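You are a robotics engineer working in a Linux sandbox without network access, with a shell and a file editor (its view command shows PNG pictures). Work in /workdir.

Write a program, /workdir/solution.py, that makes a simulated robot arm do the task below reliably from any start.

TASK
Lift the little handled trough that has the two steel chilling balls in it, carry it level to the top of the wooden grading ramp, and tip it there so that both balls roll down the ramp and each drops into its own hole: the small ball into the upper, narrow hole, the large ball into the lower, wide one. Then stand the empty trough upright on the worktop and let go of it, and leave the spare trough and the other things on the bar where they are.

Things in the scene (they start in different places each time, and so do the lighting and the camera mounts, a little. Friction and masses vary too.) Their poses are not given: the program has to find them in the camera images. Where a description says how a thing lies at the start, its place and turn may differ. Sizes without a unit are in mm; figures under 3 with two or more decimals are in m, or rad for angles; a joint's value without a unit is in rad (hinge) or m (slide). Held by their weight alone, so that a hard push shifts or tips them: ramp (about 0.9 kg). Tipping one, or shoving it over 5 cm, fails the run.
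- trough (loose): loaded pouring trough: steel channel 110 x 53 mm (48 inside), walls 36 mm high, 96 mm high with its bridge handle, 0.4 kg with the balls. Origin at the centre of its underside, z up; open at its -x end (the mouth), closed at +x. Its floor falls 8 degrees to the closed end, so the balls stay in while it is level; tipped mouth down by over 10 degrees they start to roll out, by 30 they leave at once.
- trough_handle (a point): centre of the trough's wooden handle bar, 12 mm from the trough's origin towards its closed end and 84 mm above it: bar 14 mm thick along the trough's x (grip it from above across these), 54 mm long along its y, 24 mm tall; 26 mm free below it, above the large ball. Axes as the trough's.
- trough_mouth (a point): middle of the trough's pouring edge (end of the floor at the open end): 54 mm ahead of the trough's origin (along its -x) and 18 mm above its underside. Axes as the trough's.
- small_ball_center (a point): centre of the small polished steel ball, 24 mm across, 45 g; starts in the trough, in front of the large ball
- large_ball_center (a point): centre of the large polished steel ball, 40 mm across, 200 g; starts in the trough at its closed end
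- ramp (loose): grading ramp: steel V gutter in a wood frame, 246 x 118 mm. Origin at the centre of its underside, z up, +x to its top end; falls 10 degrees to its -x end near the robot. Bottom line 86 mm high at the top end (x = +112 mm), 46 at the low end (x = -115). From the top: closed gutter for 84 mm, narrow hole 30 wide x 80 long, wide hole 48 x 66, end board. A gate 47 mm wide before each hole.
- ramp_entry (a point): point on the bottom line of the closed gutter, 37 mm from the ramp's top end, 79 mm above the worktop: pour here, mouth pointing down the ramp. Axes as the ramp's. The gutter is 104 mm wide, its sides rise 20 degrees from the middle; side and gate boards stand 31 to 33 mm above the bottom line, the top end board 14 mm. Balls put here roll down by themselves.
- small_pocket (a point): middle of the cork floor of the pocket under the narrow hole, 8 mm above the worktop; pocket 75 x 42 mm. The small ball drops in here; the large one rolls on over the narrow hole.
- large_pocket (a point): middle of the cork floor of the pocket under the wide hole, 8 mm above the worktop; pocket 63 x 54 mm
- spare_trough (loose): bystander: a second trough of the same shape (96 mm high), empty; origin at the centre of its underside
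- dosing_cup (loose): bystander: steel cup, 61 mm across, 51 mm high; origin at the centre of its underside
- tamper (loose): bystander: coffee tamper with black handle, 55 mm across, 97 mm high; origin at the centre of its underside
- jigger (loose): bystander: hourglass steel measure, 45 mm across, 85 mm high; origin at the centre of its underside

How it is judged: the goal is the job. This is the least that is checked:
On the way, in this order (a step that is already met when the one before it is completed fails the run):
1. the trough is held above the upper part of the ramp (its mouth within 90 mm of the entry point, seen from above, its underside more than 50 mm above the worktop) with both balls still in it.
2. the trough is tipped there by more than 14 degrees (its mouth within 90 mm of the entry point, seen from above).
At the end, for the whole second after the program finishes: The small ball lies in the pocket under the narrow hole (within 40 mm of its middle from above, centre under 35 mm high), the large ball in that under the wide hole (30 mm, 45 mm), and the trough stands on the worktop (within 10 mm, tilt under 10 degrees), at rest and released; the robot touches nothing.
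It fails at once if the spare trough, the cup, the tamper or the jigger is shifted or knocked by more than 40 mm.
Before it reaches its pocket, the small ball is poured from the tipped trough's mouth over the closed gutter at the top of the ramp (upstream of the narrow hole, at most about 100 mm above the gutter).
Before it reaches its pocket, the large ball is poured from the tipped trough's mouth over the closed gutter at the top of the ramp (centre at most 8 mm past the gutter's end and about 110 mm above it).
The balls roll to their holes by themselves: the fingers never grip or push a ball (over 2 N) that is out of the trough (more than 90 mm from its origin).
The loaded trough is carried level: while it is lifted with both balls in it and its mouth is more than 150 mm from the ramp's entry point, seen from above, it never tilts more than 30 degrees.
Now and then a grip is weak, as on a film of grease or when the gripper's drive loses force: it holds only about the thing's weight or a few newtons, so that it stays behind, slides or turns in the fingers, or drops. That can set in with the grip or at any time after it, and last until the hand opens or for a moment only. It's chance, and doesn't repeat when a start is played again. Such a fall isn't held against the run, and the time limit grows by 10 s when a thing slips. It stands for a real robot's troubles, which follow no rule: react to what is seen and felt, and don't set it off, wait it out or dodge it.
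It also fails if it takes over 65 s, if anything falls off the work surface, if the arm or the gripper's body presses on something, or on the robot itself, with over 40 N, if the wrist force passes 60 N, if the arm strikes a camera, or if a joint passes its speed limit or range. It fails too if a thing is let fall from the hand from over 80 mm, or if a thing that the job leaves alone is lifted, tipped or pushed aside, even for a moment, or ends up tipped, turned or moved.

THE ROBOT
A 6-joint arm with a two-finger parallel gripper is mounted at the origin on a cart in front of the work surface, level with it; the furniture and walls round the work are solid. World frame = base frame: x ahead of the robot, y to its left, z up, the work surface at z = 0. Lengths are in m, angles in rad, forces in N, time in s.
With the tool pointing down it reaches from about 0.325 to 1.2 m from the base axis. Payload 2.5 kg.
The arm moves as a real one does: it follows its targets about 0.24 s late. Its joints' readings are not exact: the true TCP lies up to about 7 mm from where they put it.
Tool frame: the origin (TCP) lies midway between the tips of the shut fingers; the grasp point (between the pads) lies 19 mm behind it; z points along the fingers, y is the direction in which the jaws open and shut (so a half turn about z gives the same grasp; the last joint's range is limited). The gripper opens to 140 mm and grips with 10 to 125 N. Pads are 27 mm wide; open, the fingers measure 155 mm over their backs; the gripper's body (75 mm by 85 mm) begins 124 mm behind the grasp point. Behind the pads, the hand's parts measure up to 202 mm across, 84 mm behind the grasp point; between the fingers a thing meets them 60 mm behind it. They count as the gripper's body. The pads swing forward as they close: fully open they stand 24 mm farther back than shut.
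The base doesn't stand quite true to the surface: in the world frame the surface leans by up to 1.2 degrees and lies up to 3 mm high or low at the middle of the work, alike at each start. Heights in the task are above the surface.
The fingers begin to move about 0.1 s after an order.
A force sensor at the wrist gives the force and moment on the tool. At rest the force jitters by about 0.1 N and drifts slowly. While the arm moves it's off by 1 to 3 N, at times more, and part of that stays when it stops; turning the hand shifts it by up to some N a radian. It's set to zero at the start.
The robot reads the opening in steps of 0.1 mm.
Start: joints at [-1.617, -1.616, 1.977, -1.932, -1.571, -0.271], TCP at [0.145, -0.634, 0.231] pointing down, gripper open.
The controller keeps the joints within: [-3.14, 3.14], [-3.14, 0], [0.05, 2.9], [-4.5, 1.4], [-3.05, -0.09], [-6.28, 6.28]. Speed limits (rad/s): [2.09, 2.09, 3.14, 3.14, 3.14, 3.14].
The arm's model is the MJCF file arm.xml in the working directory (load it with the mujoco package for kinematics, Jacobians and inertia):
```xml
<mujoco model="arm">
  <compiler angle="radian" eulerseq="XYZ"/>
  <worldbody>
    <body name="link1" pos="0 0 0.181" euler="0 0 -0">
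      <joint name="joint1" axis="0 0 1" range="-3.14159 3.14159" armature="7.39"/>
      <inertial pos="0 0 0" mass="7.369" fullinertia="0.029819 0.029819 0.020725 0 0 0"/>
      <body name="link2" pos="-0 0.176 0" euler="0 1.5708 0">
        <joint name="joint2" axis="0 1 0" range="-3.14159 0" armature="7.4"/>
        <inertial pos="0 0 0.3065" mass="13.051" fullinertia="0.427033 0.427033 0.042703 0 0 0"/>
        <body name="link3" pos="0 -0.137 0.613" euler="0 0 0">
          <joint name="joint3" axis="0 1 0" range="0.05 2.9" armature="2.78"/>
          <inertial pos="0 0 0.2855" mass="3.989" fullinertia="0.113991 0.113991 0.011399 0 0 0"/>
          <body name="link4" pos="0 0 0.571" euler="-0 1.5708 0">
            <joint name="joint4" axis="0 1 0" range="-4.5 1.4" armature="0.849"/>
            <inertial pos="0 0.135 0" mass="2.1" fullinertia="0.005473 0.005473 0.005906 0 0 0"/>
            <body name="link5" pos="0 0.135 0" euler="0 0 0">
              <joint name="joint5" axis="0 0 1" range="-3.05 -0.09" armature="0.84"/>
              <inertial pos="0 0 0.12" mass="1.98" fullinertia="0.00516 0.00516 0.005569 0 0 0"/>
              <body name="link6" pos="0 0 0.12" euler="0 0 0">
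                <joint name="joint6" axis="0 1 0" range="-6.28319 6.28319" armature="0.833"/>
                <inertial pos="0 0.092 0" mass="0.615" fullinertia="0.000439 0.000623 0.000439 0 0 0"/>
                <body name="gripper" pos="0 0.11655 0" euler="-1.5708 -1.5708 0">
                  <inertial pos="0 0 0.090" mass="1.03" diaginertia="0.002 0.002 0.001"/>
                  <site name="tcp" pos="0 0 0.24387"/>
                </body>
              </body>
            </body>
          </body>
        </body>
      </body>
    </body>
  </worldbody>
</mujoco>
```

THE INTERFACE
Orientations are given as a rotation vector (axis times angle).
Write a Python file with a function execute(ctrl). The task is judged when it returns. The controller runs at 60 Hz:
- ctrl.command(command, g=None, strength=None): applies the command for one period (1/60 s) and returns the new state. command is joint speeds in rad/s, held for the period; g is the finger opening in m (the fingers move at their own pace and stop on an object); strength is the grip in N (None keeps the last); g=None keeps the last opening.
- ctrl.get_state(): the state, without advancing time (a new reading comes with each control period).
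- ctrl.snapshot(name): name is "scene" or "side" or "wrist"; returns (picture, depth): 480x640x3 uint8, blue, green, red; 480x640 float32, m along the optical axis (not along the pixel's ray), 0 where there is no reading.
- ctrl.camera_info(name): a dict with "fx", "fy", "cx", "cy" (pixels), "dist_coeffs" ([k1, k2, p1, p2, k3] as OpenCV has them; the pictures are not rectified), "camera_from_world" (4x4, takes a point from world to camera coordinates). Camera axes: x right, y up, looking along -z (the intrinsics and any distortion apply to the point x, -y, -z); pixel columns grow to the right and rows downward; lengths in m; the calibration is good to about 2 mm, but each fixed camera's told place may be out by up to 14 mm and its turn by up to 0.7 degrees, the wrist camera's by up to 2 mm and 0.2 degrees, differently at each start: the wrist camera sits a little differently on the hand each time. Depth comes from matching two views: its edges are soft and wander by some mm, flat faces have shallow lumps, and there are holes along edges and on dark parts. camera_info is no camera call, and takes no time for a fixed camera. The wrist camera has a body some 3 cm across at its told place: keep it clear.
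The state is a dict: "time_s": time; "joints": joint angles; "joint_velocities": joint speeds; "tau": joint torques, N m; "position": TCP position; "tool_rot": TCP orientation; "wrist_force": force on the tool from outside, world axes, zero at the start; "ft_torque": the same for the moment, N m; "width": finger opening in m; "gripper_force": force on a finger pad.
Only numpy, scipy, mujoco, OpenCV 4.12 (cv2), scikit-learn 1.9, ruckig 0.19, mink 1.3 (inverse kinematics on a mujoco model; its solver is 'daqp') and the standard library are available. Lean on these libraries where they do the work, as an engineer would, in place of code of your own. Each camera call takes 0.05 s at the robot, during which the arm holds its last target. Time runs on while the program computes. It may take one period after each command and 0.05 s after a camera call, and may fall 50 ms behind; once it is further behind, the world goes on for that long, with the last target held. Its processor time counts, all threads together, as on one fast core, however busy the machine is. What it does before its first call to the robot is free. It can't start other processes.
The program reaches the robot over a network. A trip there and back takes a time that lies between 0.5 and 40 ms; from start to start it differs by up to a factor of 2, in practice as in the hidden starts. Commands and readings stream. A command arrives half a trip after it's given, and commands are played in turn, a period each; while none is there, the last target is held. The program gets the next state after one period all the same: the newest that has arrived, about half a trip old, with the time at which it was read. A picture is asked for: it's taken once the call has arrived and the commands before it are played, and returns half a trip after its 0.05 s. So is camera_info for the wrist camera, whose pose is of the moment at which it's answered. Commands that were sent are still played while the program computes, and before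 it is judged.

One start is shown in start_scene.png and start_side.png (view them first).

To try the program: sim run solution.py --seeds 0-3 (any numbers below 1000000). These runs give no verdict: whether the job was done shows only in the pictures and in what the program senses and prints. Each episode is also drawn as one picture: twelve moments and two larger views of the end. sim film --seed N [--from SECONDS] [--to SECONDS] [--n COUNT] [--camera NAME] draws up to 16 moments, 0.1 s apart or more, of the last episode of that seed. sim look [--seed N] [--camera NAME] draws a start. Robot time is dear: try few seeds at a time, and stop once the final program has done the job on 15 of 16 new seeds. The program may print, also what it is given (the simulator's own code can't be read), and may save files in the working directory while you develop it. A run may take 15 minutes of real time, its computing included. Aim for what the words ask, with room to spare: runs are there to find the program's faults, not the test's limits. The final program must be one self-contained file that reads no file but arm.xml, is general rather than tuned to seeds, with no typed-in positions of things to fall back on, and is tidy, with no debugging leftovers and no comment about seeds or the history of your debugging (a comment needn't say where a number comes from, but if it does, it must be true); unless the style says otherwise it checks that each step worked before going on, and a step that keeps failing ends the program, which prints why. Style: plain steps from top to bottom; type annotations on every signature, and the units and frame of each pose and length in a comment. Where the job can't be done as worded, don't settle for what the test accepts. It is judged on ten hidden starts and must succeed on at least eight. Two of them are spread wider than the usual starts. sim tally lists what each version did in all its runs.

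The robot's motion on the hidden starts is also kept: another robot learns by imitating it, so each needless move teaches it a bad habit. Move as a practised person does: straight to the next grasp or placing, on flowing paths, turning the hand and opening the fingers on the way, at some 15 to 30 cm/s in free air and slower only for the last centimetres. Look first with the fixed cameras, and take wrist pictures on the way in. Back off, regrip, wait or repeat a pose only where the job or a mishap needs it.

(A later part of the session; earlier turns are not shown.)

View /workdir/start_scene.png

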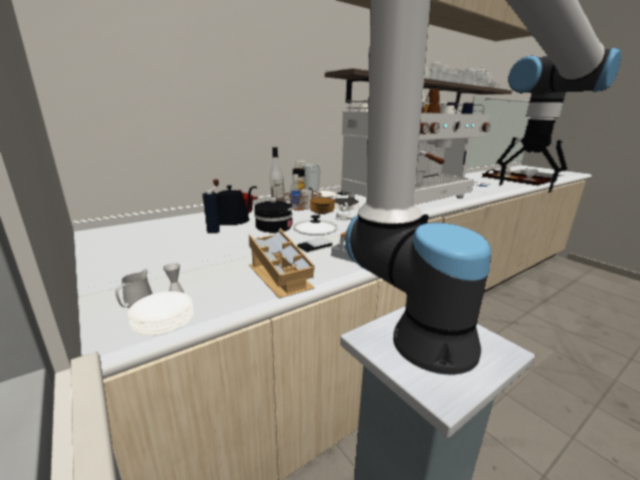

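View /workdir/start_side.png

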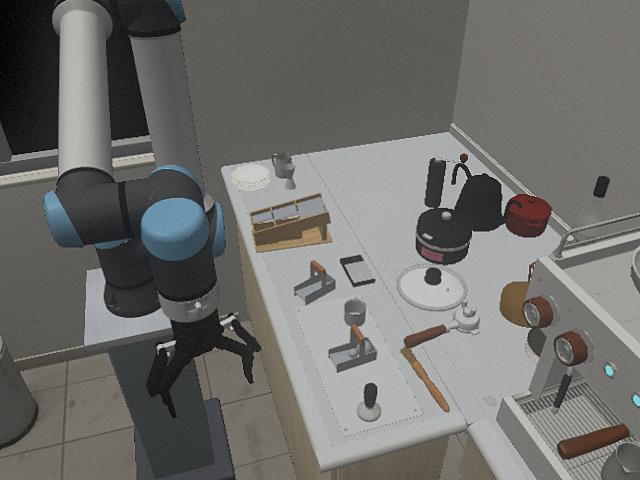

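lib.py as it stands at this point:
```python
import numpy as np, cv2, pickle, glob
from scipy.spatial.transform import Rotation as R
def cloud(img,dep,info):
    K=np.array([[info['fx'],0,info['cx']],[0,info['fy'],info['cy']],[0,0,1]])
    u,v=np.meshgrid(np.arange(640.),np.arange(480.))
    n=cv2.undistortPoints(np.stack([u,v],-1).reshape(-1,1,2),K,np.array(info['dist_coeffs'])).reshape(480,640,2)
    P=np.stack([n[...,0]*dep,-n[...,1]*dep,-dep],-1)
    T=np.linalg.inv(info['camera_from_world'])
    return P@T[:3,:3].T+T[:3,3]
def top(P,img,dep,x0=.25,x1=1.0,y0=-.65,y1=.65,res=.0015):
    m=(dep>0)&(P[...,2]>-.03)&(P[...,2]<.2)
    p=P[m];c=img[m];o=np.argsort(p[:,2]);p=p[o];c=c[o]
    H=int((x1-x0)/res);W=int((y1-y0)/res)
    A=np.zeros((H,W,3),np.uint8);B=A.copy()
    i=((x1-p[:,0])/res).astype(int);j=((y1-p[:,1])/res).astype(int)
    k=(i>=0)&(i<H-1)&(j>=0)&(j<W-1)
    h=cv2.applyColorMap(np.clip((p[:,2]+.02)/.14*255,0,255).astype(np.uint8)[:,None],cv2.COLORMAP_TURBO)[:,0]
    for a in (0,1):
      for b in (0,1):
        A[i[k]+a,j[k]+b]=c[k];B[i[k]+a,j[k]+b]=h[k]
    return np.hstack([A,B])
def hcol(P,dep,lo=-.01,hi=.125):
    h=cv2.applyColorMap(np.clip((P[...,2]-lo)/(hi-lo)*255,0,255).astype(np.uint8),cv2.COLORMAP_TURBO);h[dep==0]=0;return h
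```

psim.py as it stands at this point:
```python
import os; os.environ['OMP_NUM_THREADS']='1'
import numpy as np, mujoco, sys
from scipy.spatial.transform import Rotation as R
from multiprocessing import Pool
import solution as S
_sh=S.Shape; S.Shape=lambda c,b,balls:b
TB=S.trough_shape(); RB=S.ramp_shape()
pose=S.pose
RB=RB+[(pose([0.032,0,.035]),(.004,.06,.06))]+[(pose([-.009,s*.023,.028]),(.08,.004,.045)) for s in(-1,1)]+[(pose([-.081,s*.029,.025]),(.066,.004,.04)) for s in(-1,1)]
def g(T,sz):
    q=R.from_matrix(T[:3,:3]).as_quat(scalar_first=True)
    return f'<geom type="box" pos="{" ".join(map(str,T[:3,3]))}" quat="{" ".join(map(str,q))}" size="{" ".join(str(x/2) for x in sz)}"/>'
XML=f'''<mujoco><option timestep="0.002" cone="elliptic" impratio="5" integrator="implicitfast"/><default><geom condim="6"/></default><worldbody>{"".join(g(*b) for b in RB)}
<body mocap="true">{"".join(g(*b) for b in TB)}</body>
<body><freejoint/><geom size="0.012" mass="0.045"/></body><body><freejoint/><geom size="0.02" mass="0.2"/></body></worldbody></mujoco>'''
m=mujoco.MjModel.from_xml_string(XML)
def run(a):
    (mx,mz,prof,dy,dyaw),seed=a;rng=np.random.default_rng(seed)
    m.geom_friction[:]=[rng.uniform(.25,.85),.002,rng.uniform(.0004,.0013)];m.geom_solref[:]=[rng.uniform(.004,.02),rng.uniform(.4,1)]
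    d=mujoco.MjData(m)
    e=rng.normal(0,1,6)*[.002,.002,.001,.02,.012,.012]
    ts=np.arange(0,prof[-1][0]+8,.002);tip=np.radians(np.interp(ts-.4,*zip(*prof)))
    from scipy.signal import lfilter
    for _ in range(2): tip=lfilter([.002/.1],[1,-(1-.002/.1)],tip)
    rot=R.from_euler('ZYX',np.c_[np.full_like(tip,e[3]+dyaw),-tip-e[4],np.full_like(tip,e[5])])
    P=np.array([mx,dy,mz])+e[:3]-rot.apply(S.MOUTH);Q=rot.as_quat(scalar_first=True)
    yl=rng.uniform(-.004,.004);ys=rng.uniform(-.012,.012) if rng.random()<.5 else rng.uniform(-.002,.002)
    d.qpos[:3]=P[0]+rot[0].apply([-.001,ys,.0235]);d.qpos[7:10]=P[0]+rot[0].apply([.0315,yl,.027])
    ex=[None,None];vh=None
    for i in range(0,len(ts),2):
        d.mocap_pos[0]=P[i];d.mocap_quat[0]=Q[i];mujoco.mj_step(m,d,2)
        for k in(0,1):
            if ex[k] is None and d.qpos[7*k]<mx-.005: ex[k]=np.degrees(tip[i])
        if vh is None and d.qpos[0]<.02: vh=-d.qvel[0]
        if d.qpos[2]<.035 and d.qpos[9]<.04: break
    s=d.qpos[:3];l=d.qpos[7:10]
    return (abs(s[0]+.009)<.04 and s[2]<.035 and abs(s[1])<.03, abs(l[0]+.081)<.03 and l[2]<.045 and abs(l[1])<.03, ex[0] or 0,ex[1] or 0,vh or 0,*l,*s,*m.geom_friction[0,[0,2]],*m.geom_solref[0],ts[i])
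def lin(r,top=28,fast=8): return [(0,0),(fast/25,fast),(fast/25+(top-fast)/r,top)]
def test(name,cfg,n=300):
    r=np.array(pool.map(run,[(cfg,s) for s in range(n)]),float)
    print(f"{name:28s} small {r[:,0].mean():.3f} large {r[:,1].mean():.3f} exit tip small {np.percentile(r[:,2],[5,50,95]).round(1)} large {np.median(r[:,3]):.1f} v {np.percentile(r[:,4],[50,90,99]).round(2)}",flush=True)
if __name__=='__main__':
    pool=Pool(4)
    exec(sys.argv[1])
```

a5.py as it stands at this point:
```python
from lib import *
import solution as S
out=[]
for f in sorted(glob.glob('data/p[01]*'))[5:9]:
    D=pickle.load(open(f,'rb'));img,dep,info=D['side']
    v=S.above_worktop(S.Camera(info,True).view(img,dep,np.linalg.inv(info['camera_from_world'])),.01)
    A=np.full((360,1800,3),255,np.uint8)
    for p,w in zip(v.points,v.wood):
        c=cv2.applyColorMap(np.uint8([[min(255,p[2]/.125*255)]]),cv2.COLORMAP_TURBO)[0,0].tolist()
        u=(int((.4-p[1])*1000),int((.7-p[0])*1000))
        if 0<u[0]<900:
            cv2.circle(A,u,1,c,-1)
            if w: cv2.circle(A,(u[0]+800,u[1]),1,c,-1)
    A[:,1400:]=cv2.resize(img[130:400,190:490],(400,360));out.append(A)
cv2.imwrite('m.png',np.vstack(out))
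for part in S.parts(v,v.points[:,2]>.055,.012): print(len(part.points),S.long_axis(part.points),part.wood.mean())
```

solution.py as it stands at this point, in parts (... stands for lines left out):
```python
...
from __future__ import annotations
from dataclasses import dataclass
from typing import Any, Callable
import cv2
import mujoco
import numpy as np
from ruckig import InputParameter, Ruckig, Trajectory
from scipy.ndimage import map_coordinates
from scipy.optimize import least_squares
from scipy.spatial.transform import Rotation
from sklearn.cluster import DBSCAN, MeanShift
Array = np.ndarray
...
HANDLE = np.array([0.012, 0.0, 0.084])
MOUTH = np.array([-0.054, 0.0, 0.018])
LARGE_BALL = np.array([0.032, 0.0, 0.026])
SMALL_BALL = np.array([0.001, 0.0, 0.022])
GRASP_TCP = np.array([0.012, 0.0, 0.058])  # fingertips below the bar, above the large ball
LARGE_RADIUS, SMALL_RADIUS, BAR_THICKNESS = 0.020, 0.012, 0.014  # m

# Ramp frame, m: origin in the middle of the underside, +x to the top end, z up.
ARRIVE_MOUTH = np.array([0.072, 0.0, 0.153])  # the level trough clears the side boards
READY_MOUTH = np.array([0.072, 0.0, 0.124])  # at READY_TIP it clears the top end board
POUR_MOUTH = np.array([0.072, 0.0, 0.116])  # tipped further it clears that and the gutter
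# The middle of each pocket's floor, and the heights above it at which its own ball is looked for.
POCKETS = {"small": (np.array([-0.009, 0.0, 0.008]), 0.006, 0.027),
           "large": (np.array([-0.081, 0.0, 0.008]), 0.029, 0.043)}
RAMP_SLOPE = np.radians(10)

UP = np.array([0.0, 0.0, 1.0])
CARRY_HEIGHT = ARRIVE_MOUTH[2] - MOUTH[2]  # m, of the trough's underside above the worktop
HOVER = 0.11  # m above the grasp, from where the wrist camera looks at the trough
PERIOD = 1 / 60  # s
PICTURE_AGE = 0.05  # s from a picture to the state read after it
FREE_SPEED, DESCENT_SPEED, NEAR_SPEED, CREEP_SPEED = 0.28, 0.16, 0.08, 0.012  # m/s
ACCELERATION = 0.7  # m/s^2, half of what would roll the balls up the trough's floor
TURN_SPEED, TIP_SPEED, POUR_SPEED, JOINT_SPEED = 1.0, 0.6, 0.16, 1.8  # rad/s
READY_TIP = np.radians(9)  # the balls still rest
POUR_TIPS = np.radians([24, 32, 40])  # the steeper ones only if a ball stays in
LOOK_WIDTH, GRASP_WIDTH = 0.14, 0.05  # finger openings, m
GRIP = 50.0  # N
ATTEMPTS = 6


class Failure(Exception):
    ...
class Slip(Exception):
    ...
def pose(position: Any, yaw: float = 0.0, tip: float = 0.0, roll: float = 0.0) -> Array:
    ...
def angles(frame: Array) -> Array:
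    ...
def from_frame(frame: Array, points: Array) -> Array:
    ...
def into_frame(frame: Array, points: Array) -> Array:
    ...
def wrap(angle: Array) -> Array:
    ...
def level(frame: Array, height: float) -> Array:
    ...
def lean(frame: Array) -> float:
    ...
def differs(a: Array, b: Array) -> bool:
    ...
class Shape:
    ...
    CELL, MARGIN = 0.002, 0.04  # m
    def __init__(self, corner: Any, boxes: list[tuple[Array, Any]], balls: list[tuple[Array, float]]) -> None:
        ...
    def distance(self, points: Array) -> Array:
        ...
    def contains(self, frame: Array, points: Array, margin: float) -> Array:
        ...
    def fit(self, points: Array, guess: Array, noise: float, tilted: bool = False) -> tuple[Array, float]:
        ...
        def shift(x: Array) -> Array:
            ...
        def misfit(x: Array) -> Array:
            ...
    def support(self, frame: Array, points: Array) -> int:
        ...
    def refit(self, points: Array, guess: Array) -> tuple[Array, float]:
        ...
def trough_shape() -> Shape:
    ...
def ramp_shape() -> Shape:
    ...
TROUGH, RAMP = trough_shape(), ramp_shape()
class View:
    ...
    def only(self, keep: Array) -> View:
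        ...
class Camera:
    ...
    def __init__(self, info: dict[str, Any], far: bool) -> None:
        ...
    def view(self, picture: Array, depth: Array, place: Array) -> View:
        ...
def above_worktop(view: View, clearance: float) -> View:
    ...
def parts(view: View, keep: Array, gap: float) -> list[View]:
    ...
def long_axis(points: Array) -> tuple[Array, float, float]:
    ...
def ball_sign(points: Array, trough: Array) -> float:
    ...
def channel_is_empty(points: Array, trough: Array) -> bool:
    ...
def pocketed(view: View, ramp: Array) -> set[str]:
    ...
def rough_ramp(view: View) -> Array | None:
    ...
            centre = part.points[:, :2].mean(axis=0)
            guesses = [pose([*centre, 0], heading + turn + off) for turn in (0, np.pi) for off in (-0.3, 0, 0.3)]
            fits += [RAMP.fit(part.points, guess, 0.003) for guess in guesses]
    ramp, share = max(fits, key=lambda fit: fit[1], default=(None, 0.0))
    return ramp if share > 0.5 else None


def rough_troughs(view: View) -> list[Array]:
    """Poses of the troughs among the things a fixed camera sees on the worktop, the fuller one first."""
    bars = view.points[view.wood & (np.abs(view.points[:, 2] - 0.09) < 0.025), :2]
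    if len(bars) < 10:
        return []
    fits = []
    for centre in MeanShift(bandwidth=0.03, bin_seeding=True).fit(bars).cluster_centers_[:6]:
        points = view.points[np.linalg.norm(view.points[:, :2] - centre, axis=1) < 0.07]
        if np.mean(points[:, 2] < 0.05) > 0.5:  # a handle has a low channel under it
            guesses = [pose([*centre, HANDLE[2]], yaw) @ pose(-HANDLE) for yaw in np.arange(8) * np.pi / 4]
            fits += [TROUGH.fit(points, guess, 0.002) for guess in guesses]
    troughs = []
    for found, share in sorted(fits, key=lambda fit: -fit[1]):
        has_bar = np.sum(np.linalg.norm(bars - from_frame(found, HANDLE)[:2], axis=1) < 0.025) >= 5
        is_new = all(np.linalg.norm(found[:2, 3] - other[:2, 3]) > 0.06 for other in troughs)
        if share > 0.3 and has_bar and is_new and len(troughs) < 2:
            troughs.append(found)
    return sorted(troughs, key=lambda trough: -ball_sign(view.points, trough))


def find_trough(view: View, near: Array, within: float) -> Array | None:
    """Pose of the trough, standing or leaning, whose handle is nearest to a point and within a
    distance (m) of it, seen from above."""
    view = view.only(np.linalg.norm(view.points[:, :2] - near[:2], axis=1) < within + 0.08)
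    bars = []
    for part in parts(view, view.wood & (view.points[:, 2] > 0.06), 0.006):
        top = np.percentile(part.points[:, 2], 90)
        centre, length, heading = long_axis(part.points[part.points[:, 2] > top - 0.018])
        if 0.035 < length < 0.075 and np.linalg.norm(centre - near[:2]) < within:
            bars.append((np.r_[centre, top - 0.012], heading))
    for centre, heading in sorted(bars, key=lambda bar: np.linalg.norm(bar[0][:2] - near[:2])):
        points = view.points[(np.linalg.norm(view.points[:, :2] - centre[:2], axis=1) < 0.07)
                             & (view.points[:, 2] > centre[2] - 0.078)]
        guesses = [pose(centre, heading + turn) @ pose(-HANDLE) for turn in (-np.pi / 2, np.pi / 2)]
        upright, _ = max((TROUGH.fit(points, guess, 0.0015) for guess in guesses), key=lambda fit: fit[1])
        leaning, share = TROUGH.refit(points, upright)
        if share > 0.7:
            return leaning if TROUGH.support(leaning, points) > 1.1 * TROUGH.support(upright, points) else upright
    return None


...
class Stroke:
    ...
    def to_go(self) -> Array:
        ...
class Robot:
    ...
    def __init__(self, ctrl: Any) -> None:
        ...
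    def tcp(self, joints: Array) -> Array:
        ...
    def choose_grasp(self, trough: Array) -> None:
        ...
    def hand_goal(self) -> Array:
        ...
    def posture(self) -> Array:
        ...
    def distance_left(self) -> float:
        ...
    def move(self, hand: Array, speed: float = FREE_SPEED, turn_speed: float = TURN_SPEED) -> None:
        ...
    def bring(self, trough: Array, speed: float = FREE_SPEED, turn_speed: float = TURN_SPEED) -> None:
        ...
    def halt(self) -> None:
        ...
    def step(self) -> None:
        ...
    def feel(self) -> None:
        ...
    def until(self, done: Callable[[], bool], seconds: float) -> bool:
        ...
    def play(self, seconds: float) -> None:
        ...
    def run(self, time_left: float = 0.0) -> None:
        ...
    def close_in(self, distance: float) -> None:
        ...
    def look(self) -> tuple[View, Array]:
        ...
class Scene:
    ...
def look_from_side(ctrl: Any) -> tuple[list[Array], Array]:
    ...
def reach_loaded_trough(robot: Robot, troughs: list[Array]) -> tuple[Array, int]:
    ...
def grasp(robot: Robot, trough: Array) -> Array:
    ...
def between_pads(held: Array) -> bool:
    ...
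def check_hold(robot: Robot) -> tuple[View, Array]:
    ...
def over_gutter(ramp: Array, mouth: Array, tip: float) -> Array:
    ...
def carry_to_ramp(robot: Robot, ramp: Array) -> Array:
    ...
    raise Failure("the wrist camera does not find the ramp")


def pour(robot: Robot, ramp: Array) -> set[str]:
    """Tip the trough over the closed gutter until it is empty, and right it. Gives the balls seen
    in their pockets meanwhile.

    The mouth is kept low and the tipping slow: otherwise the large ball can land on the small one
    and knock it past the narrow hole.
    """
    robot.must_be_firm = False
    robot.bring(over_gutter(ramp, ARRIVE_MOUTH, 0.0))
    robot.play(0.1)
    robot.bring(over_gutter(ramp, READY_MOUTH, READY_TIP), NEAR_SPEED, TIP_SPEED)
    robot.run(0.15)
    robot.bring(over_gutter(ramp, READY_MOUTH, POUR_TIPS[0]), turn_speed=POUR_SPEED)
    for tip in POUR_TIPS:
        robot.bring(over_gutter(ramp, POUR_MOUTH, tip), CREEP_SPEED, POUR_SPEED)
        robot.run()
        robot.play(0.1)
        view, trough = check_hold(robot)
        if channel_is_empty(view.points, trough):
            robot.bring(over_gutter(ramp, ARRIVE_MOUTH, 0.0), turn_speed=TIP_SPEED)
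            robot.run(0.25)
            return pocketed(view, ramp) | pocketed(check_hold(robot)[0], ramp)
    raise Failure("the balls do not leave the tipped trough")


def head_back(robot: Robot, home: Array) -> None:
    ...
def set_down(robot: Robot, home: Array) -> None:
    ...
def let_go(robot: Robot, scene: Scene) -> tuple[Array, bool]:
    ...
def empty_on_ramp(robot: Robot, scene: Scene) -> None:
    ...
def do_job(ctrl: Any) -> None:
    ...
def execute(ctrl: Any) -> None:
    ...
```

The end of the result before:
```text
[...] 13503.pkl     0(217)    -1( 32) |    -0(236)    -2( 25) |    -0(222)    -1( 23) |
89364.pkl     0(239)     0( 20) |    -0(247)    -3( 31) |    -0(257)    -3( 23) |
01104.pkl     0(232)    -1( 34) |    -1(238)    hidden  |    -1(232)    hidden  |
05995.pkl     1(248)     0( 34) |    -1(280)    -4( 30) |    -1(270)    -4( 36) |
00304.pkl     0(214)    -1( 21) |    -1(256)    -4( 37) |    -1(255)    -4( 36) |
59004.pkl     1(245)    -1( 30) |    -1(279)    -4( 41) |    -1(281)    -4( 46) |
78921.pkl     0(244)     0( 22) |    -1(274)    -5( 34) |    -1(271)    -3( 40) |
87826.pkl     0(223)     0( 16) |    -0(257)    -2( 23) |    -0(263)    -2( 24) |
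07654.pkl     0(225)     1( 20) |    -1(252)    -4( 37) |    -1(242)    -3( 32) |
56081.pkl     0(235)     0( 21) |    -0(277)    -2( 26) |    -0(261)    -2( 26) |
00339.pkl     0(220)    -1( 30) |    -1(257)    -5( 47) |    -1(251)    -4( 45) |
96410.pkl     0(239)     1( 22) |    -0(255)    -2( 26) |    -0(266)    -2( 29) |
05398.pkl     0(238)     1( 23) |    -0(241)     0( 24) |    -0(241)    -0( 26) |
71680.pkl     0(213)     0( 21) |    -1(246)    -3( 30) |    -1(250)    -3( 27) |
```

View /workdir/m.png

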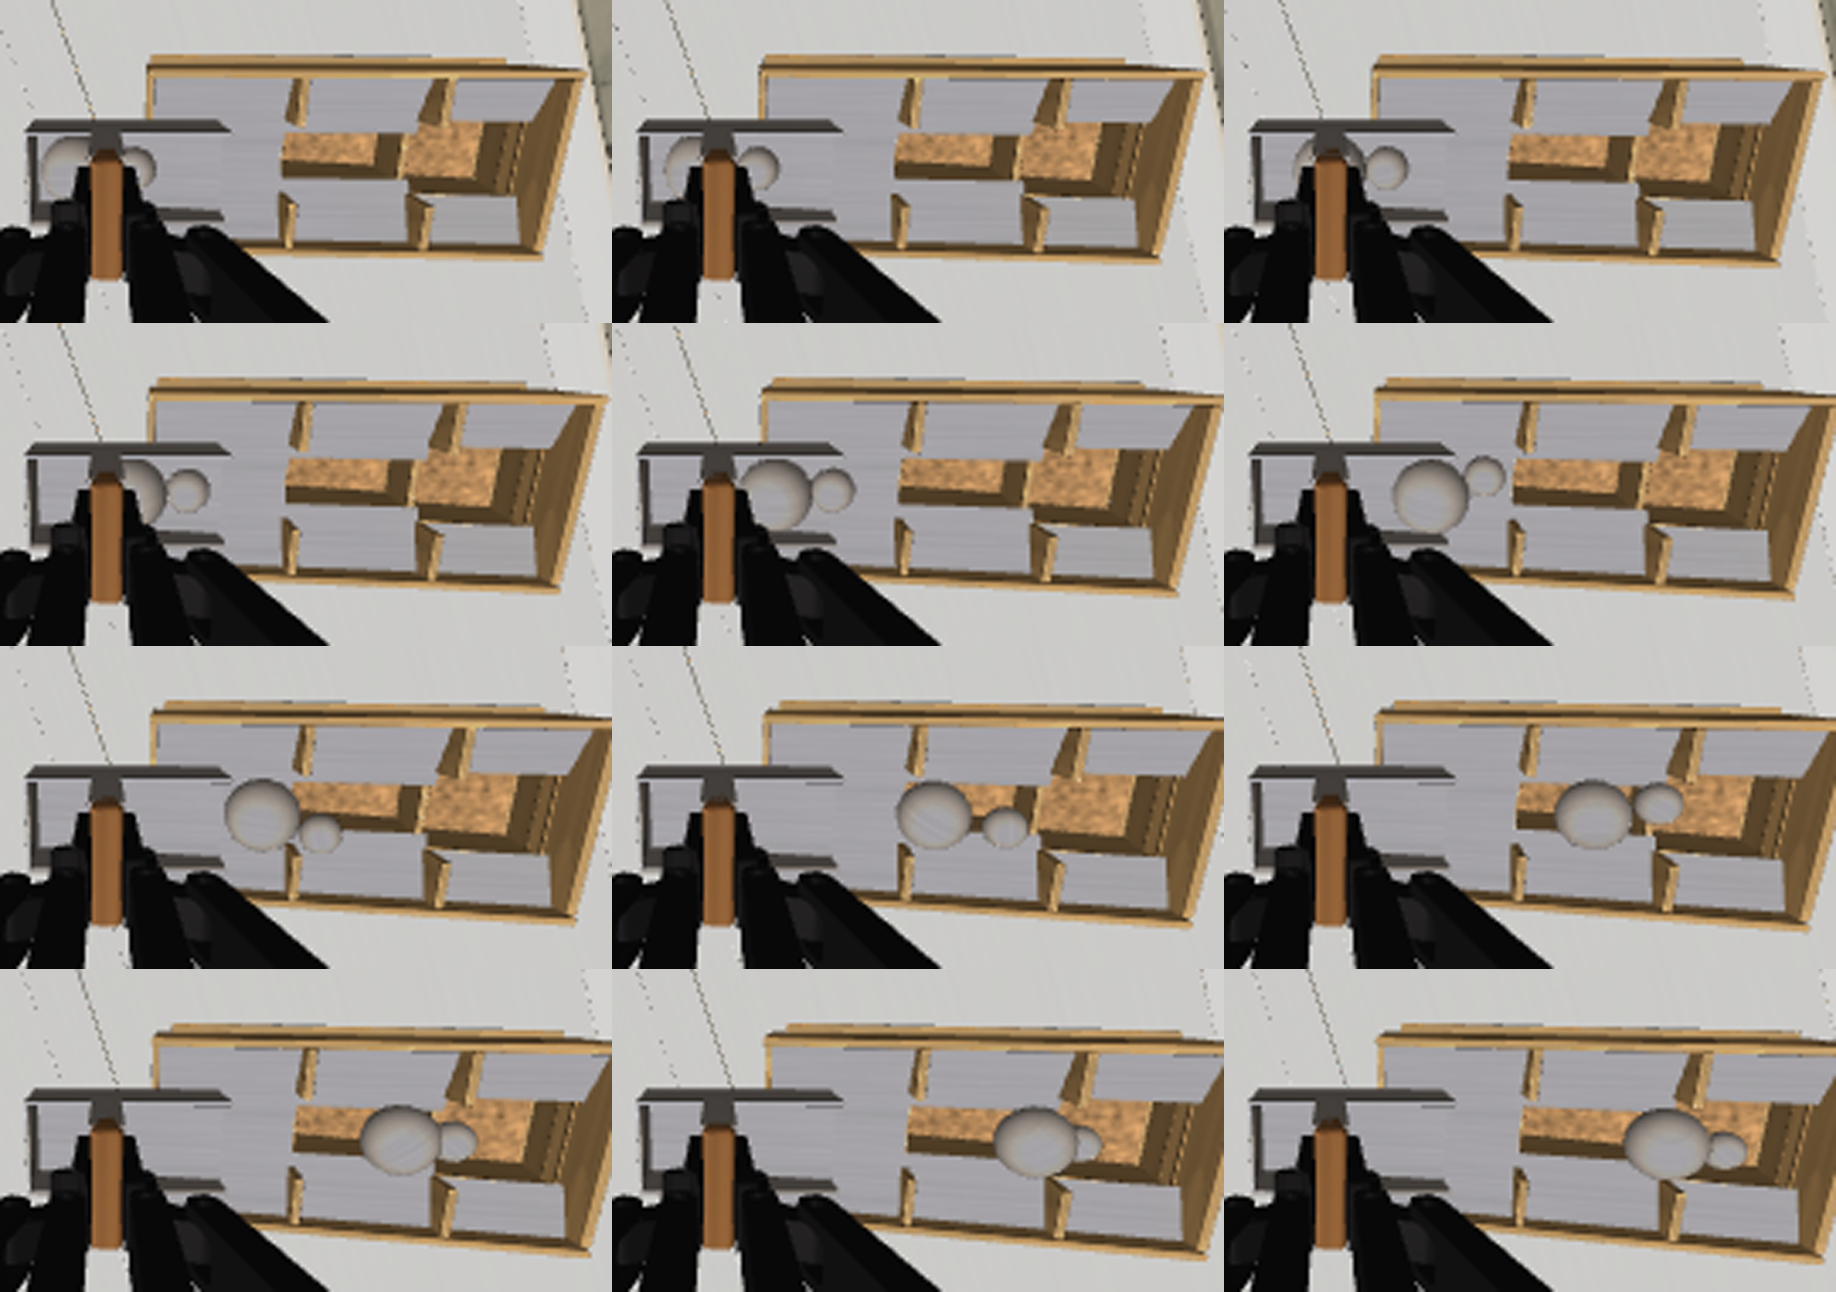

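```bash
cd /workdir; python - <<'E'
s=open('psim.py').read()
s=s.replace("(mx,mz,prof,dy,dyaw),seed=a","(mx,mz,prof,ysd,roll,dy),seed=a;dyaw=0")
s=s.replace("rng.uniform(.25,.85),.002,rng.uniform(.0004,.0013)","rng.uniform(.2,.8),.002,rng.uniform(.0003,.0009)")
s=s.replace("[.002,.002,.001,.02,.012,.012]","[.0025,.0012,.0008,.017,.006,.009];e[5]+=np.radians(roll)")
s=s.replace("yl=rng.uniform(-.004,.004);ys=rng.uniform(-.012,.012) if rng.random()<.5 else rng.uniform(-.002,.002)","ys=rng.uniform(*ysd)/1000;yl=ys/4")
s=s.replace("prof[-1][0]+8","prof[-1][0]+2.5").replace("if d.qpos[2]<.035 and d.qpos[9]<.04: break","if d.qpos[2]<.035 and (QUICK or d.qpos[9]<.04): break").replace("def run(a):","QUICK=True\ndef run(a):")
s=s.replace("*m.geom_solref[0],ts[i])","*m.geom_solref[0],ts[i],ys,*e)")
s=s.replace("large {r[:,1].mean():.3f} ","")
open('psim.py','w').write(s)
E
time python psim.py "
np.set_printoptions(precision=3,suppress=True,linewidth=170)
r=np.array(pool.map(run,[((.072,.115,lin(9,25),(-6,-2),0,0),s) for s in range(4000)]),float)
print(r[:,0].mean(),np.percentile(r[:,3],[5,50,95]))
for n,c in (('mu',11),('roll fr',12),('tc',13),('damp',14),('ys',16),('ex',17),('ey',18),('ez',19),('yaw',20),('roll',22)):
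    o=np.argsort(r[:,c]);print(n,[(round(r[k,c].mean(),4).item(),round(100-100*r[k,0].mean(),1).item()) for k in np.array_split(o,5)])
for x,z in ((.058,.112),(.064,.1135),(.072,.115),(.08,.1165),(.088,.118),(.096,.119),(.104,.121)):
  for rt in (5,9,16): test(f'x {x} z {z} rate {rt}',(x,z,lin(rt,26),(-6,-2),0,0),1200)
" 2>&1 | grep -v -e WARN -e '^$'
```

```text
0.978 [16.136 17.252 18.584]
mu [(0.2604, 2.8), (0.3817, 2.6), (0.5015, 2.8), (0.6204, 1.6), (0.7393, 1.2)]
roll fr [(0.0004, 2.2), (0.0005, 3.2), (0.0006, 2.2), (0.0007, 1.9), (0.0008, 1.4)]
tc [(0.0057, 3.9), (0.009, 1.2), (0.0121, 2.6), (0.0154, 1.4), (0.0184, 1.9)]
damp [(0.4566, 8.6), (0.5727, 1.6), (0.6935, 0.2), (0.8106, 0.5), (0.9369, 0.0)]
ys [(-0.0056, 2.1), (-0.0048, 2.0), (-0.004, 3.2), (-0.0032, 2.2), (-0.0024, 1.4)]
ex [(-0.0035, 2.5), (-0.0013, 1.8), (0.0001, 2.2), (0.0014, 2.6), (0.0036, 1.9)]
ey [(-0.0017, 2.0), (-0.0006, 1.2), (0.0, 3.0), (0.0006, 2.2), (0.0017, 2.5)]
ez [(-0.0011, 2.0), (-0.0004, 1.6), (-0.0, 2.6), (0.0004, 2.6), (0.0011, 2.1)]
yaw [(-0.0245, 3.0), (-0.0095, 2.8), (-0.0003, 0.9), (0.0087, 1.8), (0.0232, 2.6)]
roll [(-0.0128, 2.2), (-0.005, 1.5), (-0.0001, 4.2), (0.0046, 1.2), (0.0124, 1.8)]
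x 0.058 z 0.112 rate 5       small 0.987 exit tip small [13.2 14.3 15.6] large 15.0 v [0.32 0.35 0.39]
x 0.058 z 0.112 rate 9       small 0.977 exit tip small [15.2 16.3 17.6] large 17.3 v [0.34 0.37 0.41]
x 0.058 z 0.112 rate 16      small 0.993 exit tip small [17.9 19.1 20.5] large 20.5 v [0.38 0.43 0.51]
x 0.064 z 0.1135 rate 5      small 0.993 exit tip small [13.2 14.3 15.6] large 15.0 v [0.34 0.37 0.4 ]
x 0.064 z 0.1135 rate 9      small 0.989 exit tip small [15.2 16.3 17.6] large 17.3 v [0.35 0.38 0.42]
x 0.064 z 0.1135 rate 16     small 0.988 exit tip small [17.9 19.1 20.5] large 20.5 v [0.38 0.41 0.44]
x 0.072 z 0.115 rate 5       small 0.993 exit tip small [13.2 14.3 15.6] large 15.0 v [0.35 0.37 0.4 ]
x 0.072 z 0.115 rate 9       small 0.982 exit tip small [15.2 16.3 17.6] large 17.3 v [0.37 0.39 0.42]
x 0.072 z 0.115 rate 16      small 0.973 exit tip small [17.9 19.1 20.5] large 20.5 v [0.4  0.43 0.54]
x 0.08 z 0.1165 rate 5       small 0.993 exit tip small [13.2 14.3 15.6] large 15.0 v [0.37 0.39 0.42]
x 0.08 z 0.1165 rate 9       small 0.979 exit tip small [15.2 16.3 17.6] large 17.3 v [0.39 0.42 0.65]
x 0.08 z 0.1165 rate 16      small 0.951 exit tip small [17.9 19.1 20.5] large 20.5 v [0.42 0.69 0.89]
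x 0.088 z 0.118 rate 5       small 0.990 exit tip small [13.2 14.3 15.6] large 15.0 v [0.38 0.41 0.43]
x 0.088 z 0.118 rate 9       small 0.969 exit tip small [15.2 16.3 17.6] large 17.3 v [0.41 0.51 0.71]
x 0.088 z 0.118 rate 16      small 0.896 exit tip small [17.9 19.1 20.5] large 20.5 v [0.48 0.85 0.98]
x 0.096 z 0.119 rate 5       small 0.995 exit tip small [13.2 14.3 15.6] large 15.0 v [0.4  0.43 0.45]
x 0.096 z 0.119 rate 9       small 0.983 exit tip small [15.2 16.3 17.6] large 17.3 v [0.43 0.54 0.73]
x 0.096 z 0.119 rate 16      small 0.873 exit tip small [17.9 19.1 20.5] large 20.5 v [0.51 0.87 0.99]
x 0.104 z 0.121 rate 5       small 1.000 exit tip small [13.2 14.3 15.6] large 15.0 v [0.41 0.44 0.46]
x 0.104 z 0.121 rate 9       small 0.988 exit tip small [15.2 16.3 17.6] large 17.3 v [0.44 0.53 0.73]
x 0.104 z 0.121 rate 16      small 0.912 exit tip small [17.9 19.1 20.5] large 20.5 v [0.51 0.87 0.99]

real	2m58.967s
user	11m37.126s
sys	0m0.746s
```

```bash
cd /workdir; sed -i 's/rng.uniform(.4,1)\]/rng.uniform(.33,.58)]/' psim.py; time python psim.py "
N=700
for ys in ((-6,-2),(-1.5,1.5)):
 for x,z in ((.056,.112),(.064,.1135),(.072,.115),(.085,.1175),(.1,.12)):
  for rt in (4,6,9): test(f'{ys} x {x} z {z} rate {rt}',(x,z,lin(rt,22),ys,0,0),N)
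for z in (.109,.112,.118): test(f'z {z}',(.072,z,lin(9,22),(-1.5,1.5),0,0),N)
for ro,dy in ((6,.012),(6,.009),(6,.005),(6,0),(3,.008),(10,.011)):
  for x,z in ((.064,.114),(.08,.117)): test(f'roll {ro} dy {dy} x {x}',(x,z,lin(9,22),(-6,-2),ro,dy),N)
" 2>&1 | grep -v -e WARN -e '^$'
```

```text
(-6, -2) x 0.056 z 0.112 rate 4 small 0.954 exit tip small [12.6 13.7 15.1] large 14.3 v [0.32 0.35 0.4 ]
(-6, -2) x 0.056 z 0.112 rate 6 small 0.941 exit tip small [13.7 14.8 16.2] large 15.6 v [0.33 0.37 0.44]
(-6, -2) x 0.056 z 0.112 rate 9 small 0.946 exit tip small [15.2 16.3 17.6] large 17.3 v [0.35 0.4  0.5 ]
(-6, -2) x 0.064 z 0.1135 rate 4 small 0.960 exit tip small [12.6 13.7 15.1] large 14.3 v [0.34 0.38 0.42]
(-6, -2) x 0.064 z 0.1135 rate 6 small 0.944 exit tip small [13.7 14.8 16.2] large 15.6 v [0.35 0.39 0.43]
(-6, -2) x 0.064 z 0.1135 rate 9 small 0.941 exit tip small [15.2 16.3 17.6] large 17.3 v [0.36 0.39 0.44]
(-6, -2) x 0.072 z 0.115 rate 4 small 0.969 exit tip small [12.6 13.7 15.1] large 14.3 v [0.35 0.38 0.42]
(-6, -2) x 0.072 z 0.115 rate 6 small 0.940 exit tip small [13.7 14.8 16.2] large 15.6 v [0.36 0.39 0.45]
(-6, -2) x 0.072 z 0.115 rate 9 small 0.891 exit tip small [15.1 16.3 17.6] large 17.3 v [0.38 0.41 0.5 ]
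(-6, -2) x 0.085 z 0.1175 rate 4 small 0.987 exit tip small [12.6 13.7 15.1] large 14.3 v [0.37 0.4  0.65]
(-6, -2) x 0.085 z 0.1175 rate 6 small 0.984 exit tip small [13.7 14.8 16.2] large 15.6 v [0.38 0.41 0.71]
(-6, -2) x 0.085 z 0.1175 rate 9 small 0.950 exit tip small [15.2 16.3 17.6] large 17.3 v [0.4  0.44 0.74]
(-6, -2) x 0.1 z 0.12 rate 4 small 0.989 exit tip small [12.6 13.7 15.1] large 14.3 v [0.4  0.43 0.45]
(-6, -2) x 0.1 z 0.12 rate 6 small 0.990 exit tip small [13.7 14.8 16.2] large 15.6 v [0.41 0.43 0.47]
(-6, -2) x 0.1 z 0.12 rate 9 small 0.986 exit tip small [15.2 16.3 17.6] large 17.3 v [0.43 0.48 0.69]
(-1.5, 1.5) x 0.056 z 0.112 rate 4 small 0.951 exit tip small [12.6 13.7 15.1] large 14.3 v [0.32 0.35 0.41]
(-1.5, 1.5) x 0.056 z 0.112 rate 6 small 0.950 exit tip small [13.7 14.8 16.2] large 15.6 v [0.34 0.37 0.45]
(-1.5, 1.5) x 0.056 z 0.112 rate 9 small 0.947 exit tip small [15.1 16.3 17.6] large 17.3 v [0.35 0.41 0.51]
(-1.5, 1.5) x 0.064 z 0.1135 rate 4 small 0.947 exit tip small [12.6 13.7 15.1] large 14.3 v [0.34 0.38 0.42]
(-1.5, 1.5) x 0.064 z 0.1135 rate 6 small 0.939 exit tip small [13.7 14.8 16.2] large 15.6 v [0.35 0.39 0.42]
(-1.5, 1.5) x 0.064 z 0.1135 rate 9 small 0.933 exit tip small [15.1 16.3 17.6] large 17.3 v [0.36 0.4  0.44]
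(-1.5, 1.5) x 0.072 z 0.115 rate 4 small 0.961 exit tip small [12.6 13.7 15.1] large 14.3 v [0.35 0.38 0.44]
(-1.5, 1.5) x 0.072 z 0.115 rate 6 small 0.954 exit tip small [13.7 14.8 16.2] large 15.6 v [0.36 0.39 0.43]
(-1.5, 1.5) x 0.072 z 0.115 rate 9 small 0.914 exit tip small [15.1 16.3 17.6] large 17.3 v [0.38 0.4  0.44]
(-1.5, 1.5) x 0.085 z 0.1175 rate 4 small 0.993 exit tip small [12.6 13.7 15.1] large 14.3 v [0.37 0.4  0.43]
(-1.5, 1.5) x 0.085 z 0.1175 rate 6 small 0.991 exit tip small [13.7 14.8 16.2] large 15.6 v [0.38 0.41 0.49]
(-1.5, 1.5) x 0.085 z 0.1175 rate 9 small 0.961 exit tip small [15.1 16.3 17.6] large 17.3 v [0.4  0.44 0.78]
(-1.5, 1.5) x 0.1 z 0.12 rate 4 small 0.993 exit tip small [12.6 13.7 15.1] large 14.3 v [0.4  0.42 0.44]
(-1.5, 1.5) x 0.1 z 0.12 rate 6 small 0.987 exit tip small [13.7 14.8 16.2] large 15.6 v [0.41 0.44 0.51]
(-1.5, 1.5) x 0.1 z 0.12 rate 9 small 0.989 exit tip small [15.1 16.3 17.6] large 17.3 v [0.43 0.51 0.65]
z 0.109                      small 0.970 exit tip small [15.1 16.3 17.6] large 17.3 v [0.37 0.4  0.45]
z 0.112                      small 0.940 exit tip small [15.1 16.3 17.6] large 17.3 v [0.38 0.4  0.46]
z 0.118                      small 0.869 exit tip small [15.1 16.3 17.6] large 17.3 v [0.38 0.4  0.44]
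roll 6 dy 0.012 x 0.064      small 0.919 exit tip small [16.3 18.8 22. ] large 19.8 v [0.36 0.38 0.44]
roll 6 dy 0.012 x 0.08       small 0.951 exit tip small [16.3 18.8 22. ] large 19.8 v [0.39 0.49 0.77]
roll 6 dy 0.009 x 0.064      small 0.833 exit tip small [16.3 18.8 22. ] large 19.8 v [0.36 0.38 0.41]
roll 6 dy 0.009 x 0.08       small 0.911 exit tip small [16.2 18.8 22. ] large 19.7 v [0.39 0.55 0.8 ]
roll 6 dy 0.005 x 0.064      small 0.900 exit tip small [16.3 18.8 22. ] large 19.8 v [0.36 0.39 0.43]
roll 6 dy 0.005 x 0.08       small 0.863 exit tip small [16.3 18.8 22. ] large 19.8 v [0.39 0.47 0.74]
roll 6 dy 0 x 0.064          small 0.951 exit tip small [16.3 18.8 22. ] large 19.8 v [0.36 0.41 0.45]
roll 6 dy 0 x 0.08           small 0.917 exit tip small [16.3 18.8 22. ] large 19.8 v [0.39 0.43 0.6 ]
roll 3 dy 0.008 x 0.064      small 0.844 exit tip small [15.9 17.5 21. ] large 18.5 v [0.36 0.38 0.4 ]
roll 3 dy 0.008 x 0.08       small 0.931 exit tip small [15.9 17.6 21. ] large 18.5 v [0.39 0.52 0.88]
roll 10 dy 0.011 x 0.064     small 0.774 exit tip small [ 0.  19.7 22. ] large 20.5 v [0.35 0.37 0.39]
roll 10 dy 0.011 x 0.08      small 0.847 exit tip small [ 0.  19.7 22. ] large 20.5 v [0.39 0.6  0.8 ]

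real	3m44.998s
user	14m36.009s
sys	0m0.802s
```

```bash
cd /workdir; sed -i 's/rng.uniform(.33,.58)\]/rng.uniform(*DAMP)]/; s/^QUICK=True/QUICK=False;DAMP=eval(os.environ["DAMP"])/; s/prof\[-1\]\[0\]+2.5/prof[-1][0]+5/; s/small {r\[:,0\].mean():.3f} /small {r[:,0].mean():.3f} large {r[:,1].mean():.3f} /' psim.py; for d in .33,.58 .58,1; do echo $d; DAMP=$d python psim.py "
N=800
for x,z in ((.088,.1205),(.095,.1225),(.102,.1235),(.108,.124)):
  for rt in (6,7.5,9): test(f'x {x} z {z} rate {rt}',(x,z,lin(rt,22),(-5,0),0,0),N)
" 2>&1 | grep -v -e WARN -e '^$'; done
```

```text
.33,.58
x 0.088 z 0.1205 rate 6      small 0.984 large 0.989 exit tip small [13.7 14.9 16.1] large 15.6 v [0.39 0.42 0.64]
x 0.088 z 0.1205 rate 7.5    small 0.978 large 0.998 exit tip small [14.4 15.6 16.9] large 16.5 v [0.4  0.43 0.79]
x 0.088 z 0.1205 rate 9      small 0.956 large 0.989 exit tip small [15.1 16.3 17.6] large 17.3 v [0.41 0.46 0.82]
x 0.095 z 0.1225 rate 6      small 0.986 large 0.988 exit tip small [13.7 14.9 16.1] large 15.6 v [0.4  0.43 0.53]
x 0.095 z 0.1225 rate 7.5    small 0.981 large 0.989 exit tip small [14.4 15.6 16.9] large 16.5 v [0.41 0.44 0.68]
x 0.095 z 0.1225 rate 9      small 0.973 large 0.984 exit tip small [15.1 16.3 17.6] large 17.3 v [0.42 0.5  0.76]
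x 0.102 z 0.1235 rate 6      small 0.989 large 0.985 exit tip small [13.7 14.9 16.1] large 15.6 v [0.41 0.44 0.5 ]
x 0.102 z 0.1235 rate 7.5    small 0.989 large 0.984 exit tip small [14.4 15.6 16.9] large 16.5 v [0.42 0.46 0.59]
x 0.102 z 0.1235 rate 9      small 0.986 large 0.985 exit tip small [15.1 16.3 17.6] large 17.3 v [0.43 0.51 0.63]
x 0.108 z 0.124 rate 6       small 0.995 large 0.986 exit tip small [13.7 14.9 16.1] large 15.6 v [0.42 0.45 0.48]
x 0.108 z 0.124 rate 7.5     small 0.991 large 0.984 exit tip small [14.4 15.6 16.9] large 16.5 v [0.43 0.46 0.57]
x 0.108 z 0.124 rate 9       small 0.993 large 0.988 exit tip small [15.1 16.3 17.6] large 17.3 v [0.44 0.49 0.64]
.58,1
x 0.088 z 0.1205 rate 6      small 0.983 large 0.999 exit tip small [13.7 14.9 16.2] large 15.6 v [0.39 0.42 0.44]
x 0.088 z 0.1205 rate 7.5    small 0.983 large 0.999 exit tip small [14.5 15.6 17. ] large 16.5 v [0.4  0.43 0.56]
x 0.088 z 0.1205 rate 9      small 0.978 large 0.998 exit tip small [15.2 16.3 17.7] large 17.3 v [0.41 0.51 0.73]
x 0.095 z 0.1225 rate 6      small 0.989 large 1.000 exit tip small [13.7 14.9 16.2] large 15.6 v [0.4  0.43 0.49]
x 0.095 z 0.1225 rate 7.5    small 0.988 large 1.000 exit tip small [14.5 15.6 17. ] large 16.5 v [0.41 0.45 0.61]
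x 0.095 z 0.1225 rate 9      small 0.975 large 0.996 exit tip small [15.2 16.3 17.7] large 17.3 v [0.42 0.56 0.81]
x 0.102 z 0.1235 rate 6      small 0.998 large 1.000 exit tip small [13.7 14.9 16.2] large 15.6 v [0.41 0.44 0.49]
x 0.102 z 0.1235 rate 7.5    small 0.995 large 0.999 exit tip small [14.5 15.6 17. ] large 16.5 v [0.42 0.46 0.58]
x 0.102 z 0.1235 rate 9      small 0.985 large 0.999 exit tip small [15.2 16.3 17.7] large 17.3 v [0.44 0.55 0.78]
x 0.108 z 0.124 rate 6       small 0.999 large 1.000 exit tip small [13.7 14.9 16.2] large 15.6 v [0.42 0.45 0.48]
x 0.108 z 0.124 rate 7.5     small 0.998 large 1.000 exit tip small [14.5 15.6 17. ] large 16.5 v [0.43 0.47 0.59]
x 0.108 z 0.124 rate 9       small 0.994 large 1.000 exit tip small [15.2 16.3 17.7] large 17.3 v [0.44 0.54 0.72]
```

```bash
cd /workdir; python - <<'E'
s=open('solution.py').read()
def rep(a,b):
    global s
    assert s.count(a)==1,a
    s=s.replace(a,b)
a=s.index('ARRIVE_MOUTH = ');b=s.index('# The middle of each')
s=s[:a]+'''ARRIVE_MOUTH = np.array([0.100, 0.0, 0.153])  # the level trough clears the side boards
POUR_MOUTH = np.array([0.100, 0.0, 0.125])  # it clears the top end board; the balls land at the entry point
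'''+s[b:]
rep("FREE_SPEED, DESCENT_SPEED, NEAR_SPEED, CREEP_SPEED = 0.28, 0.16, 0.08, 0.012","FREE_SPEED, DESCENT_SPEED, NEAR_SPEED = 0.28, 0.16, 0.08")
rep("1.0, 0.6, 0.16, 1.8","1.0, 0.6, 0.125, 1.8")
rep("[24, 32, 40]","[21, 29, 37]")
rep('''    The mouth is kept low and the tipping slow: otherwise the large ball can land on the small one
    and knock it past the narrow hole.
''','''    The small ball skips the narrow hole if it is still bouncing there, or if the large one lands on
    it. So the mouth is low and far up the gutter, and the tipping is slow.
''')
rep("READY_MOUTH, READY_TIP","POUR_MOUTH, READY_TIP")
rep('''    robot.bring(over_gutter(ramp, READY_MOUTH, POUR_TIPS[0]), turn_speed=POUR_SPEED)
''','')
rep("tip), CREEP_SPEED, POUR_SPEED","tip), turn_speed=POUR_SPEED")
a=s.index('def rough_troughs(');b=s.index('def find_trough(')
s=s[:a]+'''def rough_troughs(view: View) -> list[Array]:
    """Poses of the troughs among the things a fixed camera sees on the worktop, the fuller one first."""
    bars = view.points[view.wood & (np.abs(view.points[:, 2] - 0.09) < 0.025), :2]
    if len(bars) < 10:
        return []
    candidates = []
    for centre in MeanShift(bandwidth=0.03, bin_seeding=True).fit(bars).cluster_centers_:
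        part = view.only(np.linalg.norm(view.points[:, :2] - centre, axis=1) < 0.07)
        low = part.points[:, 2] < 0.05
        if low.sum() < 150 or low.mean() < 0.5 or part.wood[low].mean() > 0.15:
            continue  # no steel channel under this wood
        guesses = [pose([*centre, HANDLE[2]], yaw) @ pose(-HANDLE) for yaw in np.arange(8) * np.pi / 4]
        found, share = max((TROUGH.fit(part.points, guess, 0.002) for guess in guesses), key=lambda fit: fit[1])
        on_bar = np.sum(np.linalg.norm(bars - from_frame(found, HANDLE)[:2], axis=1) < 0.03)
        if share > 0.5 and on_bar >= 12 and abs(found[2, 3]) < 0.015:
            candidates.append((TROUGH.support(found, part.points), found))
    troughs = []
    for _, found in sorted(candidates, key=lambda candidate: -candidate[0]):
        if len(troughs) < 2 and all(np.linalg.norm(found[:2, 3] - other[:2, 3]) > 0.06 for other in troughs):
            troughs.append(found)
    return sorted(troughs, key=lambda trough: -ball_sign(view.points, trough))


'''+s[b:]
open('solution.py','w').write(s)
open('soldbg.py','w').write(s.replace("        if share > 0.5 and on_bar","        print(f'   ({found[0,3]:.2f},{found[1,3]:.2f}) {share:.2f} bar {on_bar} low {low.sum()}',end='')\n        if share > 0.5 and on_bar"))
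E
cat > a12.py <<'E'
from lib import *
import soldbg as S
def sides():
    for f in sorted(glob.glob('data/p[01]*')): yield pickle.load(open(f,'rb'))['side']
    for f in sorted(glob.glob('data/r_*'))[-14:]:
        D=pickle.load(open(f,'rb'));yield D['shots'][0][1],D['shots'][0][2],D['infos']['side']
for img,dep,info in sides():
    v=S.above_worktop(S.Camera(info,True).view(img,dep,np.linalg.inv(info['camera_from_world'])),.01)
    ra=S.rough_ramp(v);v=v.only(~S.RAMP.contains(ra,v.points,.02));T=S.rough_troughs(v)
    print(' =>',[(t[:2,3].round(2).tolist(),round(S.ball_sign(v.points,t),3)) for t in T])
E
python a12.py
```

```text
   (0.46,-0.27) 0.79 bar 44 low 710   (0.61,-0.29) 0.84 bar 40 low 666 => [([0.46, -0.27], 0.011), ([0.61, -0.29], -0.018)]
   (0.45,-0.37) 0.78 bar 63 low 871   (0.50,-0.22) 0.70 bar 30 low 717 => [([0.5, -0.22], 0.012), ([0.45, -0.37], -0.014)]
   (0.52,-0.24) 0.69 bar 114 low 691   (0.45,-0.12) 0.77 bar 47 low 514 => [([0.52, -0.24], 0.013), ([0.45, -0.12], -0.016)]
   (0.42,-0.40) 0.76 bar 133 low 857   (0.42,-0.12) 0.78 bar 47 low 521   (0.80,-0.39) 0.60 bar 1 low 561 => [([0.42, -0.4], 0.012), ([0.42, -0.12], -0.016)]
   (0.46,-0.49) 0.78 bar 104 low 942   (0.57,-0.28) 0.80 bar 87 low 660 => [([0.46, -0.49], 0.013), ([0.57, -0.28], -0.011)]
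   (0.50,-0.32) 0.79 bar 100 low 647   (0.43,-0.22) 0.75 bar 68 low 646 => [([0.5, -0.32], 0.0), ([0.43, -0.22], -0.01)]
   (0.50,-0.21) 0.68 bar 68 low 587   (0.48,-0.30) 0.68 bar 66 low 718 => [([0.48, -0.3], 0.012), ([0.5, -0.21], -0.018)]
   (0.42,-0.35) 0.80 bar 70 low 809   (0.49,-0.03) 0.76 bar 45 low 511 => [([0.49, -0.03], 0.011), ([0.42, -0.35], -0.015)]
   (0.47,-0.24) 0.77 bar 108 low 697   (0.61,-0.28) 0.81 bar 67 low 606 => [([0.47, -0.24], 0.0), ([0.61, -0.28], -0.01)]
   (0.49,-0.35) 0.72 bar 68 low 877   (0.48,-0.13) 0.70 bar 63 low 600 => [([0.49, -0.35], 0.014), ([0.48, -0.13], -0.016)]
   (0.54,-0.26) 0.73 bar 64 low 668   (0.49,-0.14) 0.75 bar 13 low 627   (0.49,-0.14) 0.77 bar 13 low 461 => [([0.49, -0.14], 0.012), ([0.54, -0.26], -0.01)]
   (0.47,-0.32) 0.81 bar 117 low 526   (0.48,-0.10) 0.74 bar 22 low 562 => [([0.48, -0.1], 0.006), ([0.47, -0.32], -0.009)]
   (0.52,-0.31) 0.73 bar 90 low 825   (0.55,-0.22) 0.69 bar 48 low 427 => [([0.52, -0.31], 0.011), ([0.55, -0.22], -0.012)]
   (0.53,-0.43) 0.72 bar 105 low 968   (0.47,-0.13) 0.75 bar 81 low 567 => [([0.53, -0.43], 0.013), ([0.47, -0.13], -0.007)]
   (0.60,-0.26) 0.73 bar 93 low 657   (0.44,-0.28) 0.71 bar 94 low 709 => [([0.44, -0.28], 0.015), ([0.6, -0.26], -0.006)]
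   (0.41,-0.16) 0.72 bar 76 low 589   (0.49,-0.30) 0.71 bar 67 low 751 => [([0.49, -0.3], 0.012), ([0.41, -0.16], -0.011)]
   (0.49,-0.32) 0.73 bar 91 low 824   (0.45,-0.10) 0.76 bar 50 low 559 => [([0.49, -0.32], 0.011), ([0.45, -0.1], -0.01)]
   (0.48,-0.36) 0.79 bar 123 low 738   (0.51,-0.19) 0.76 bar 36 low 565 => [([0.51, -0.19], 0.011), ([0.48, -0.36], 0.002)]
   (0.58,-0.27) 0.77 bar 95 low 608   (0.45,-0.22) 0.74 bar 69 low 654 => [([0.45, -0.22], 0.015), ([0.58, -0.27], -0.014)]
   (0.48,-0.36) 0.79 bar 123 low 738   (0.51,-0.19) 0.76 bar 36 low 565 => [([0.51, -0.19], 0.011), ([0.48, -0.36], 0.002)]
   (0.45,-0.37) 0.78 bar 63 low 871   (0.50,-0.22) 0.70 bar 30 low 717 => [([0.5, -0.22], 0.012), ([0.45, -0.37], -0.014)]
   (0.46,-0.27) 0.79 bar 44 low 710   (0.61,-0.29) 0.84 bar 40 low 666 => [([0.46, -0.27], 0.011), ([0.61, -0.29], -0.018)]
   (0.58,-0.27) 0.77 bar 95 low 608   (0.45,-0.22) 0.74 bar 69 low 654 => [([0.45, -0.22], 0.015), ([0.58, -0.27], -0.014)]
   (0.46,-0.27) 0.79 bar 44 low 710   (0.61,-0.29) 0.84 bar 40 low 666 => [([0.46, -0.27], 0.011), ([0.61, -0.29], -0.018)]
   (0.49,-0.35) 0.72 bar 68 low 877   (0.48,-0.13) 0.70 bar 63 low 600 => [([0.49, -0.35], 0.014), ([0.48, -0.13], -0.016)]
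   (0.47,-0.32) 0.81 bar 117 low 526   (0.48,-0.10) 0.74 bar 22 low 562 => [([0.48, -0.1], 0.006), ([0.47, -0.32], -0.009)]
   (0.54,-0.26) 0.73 bar 64 low 668   (0.49,-0.14) 0.75 bar 13 low 627   (0.49,-0.14) 0.77 bar 13 low 461 => [([0.49, -0.14], 0.012), ([0.54, -0.26], -0.01)]
   (0.52,-0.31) 0.73 bar 90 low 825   (0.55,-0.22) 0.69 bar 48 low 427 => [([0.52, -0.31], 0.011), ([0.55, -0.22], -0.012)]
   (0.53,-0.43) 0.72 bar 105 low 968   (0.47,-0.13) 0.75 bar 81 low 567 => [([0.53, -0.43], 0.013), ([0.47, -0.13], -0.007)]
   (0.52,-0.31) 0.73 bar 90 low 825   (0.55,-0.22) 0.69 bar 48 low 427 => [([0.52, -0.31], 0.011), ([0.55, -0.22], -0.012)]
   (0.60,-0.26) 0.73 bar 93 low 657   (0.44,-0.28) 0.71 bar 94 low 709 => [([0.44, -0.28], 0.015), ([0.6, -0.26], -0.006)]
   (0.41,-0.16) 0.72 bar 76 low 589   (0.49,-0.30) 0.71 bar 67 low 751 => [([0.49, -0.3], 0.012), ([0.41, -0.16], -0.011)]
   (0.44,-0.36) 0.82 bar 109 low 713   (0.57,-0.22) 0.70 bar 73 low 720 => [([0.57, -0.22], 0.014), ([0.44, -0.36], -0.009)]
```

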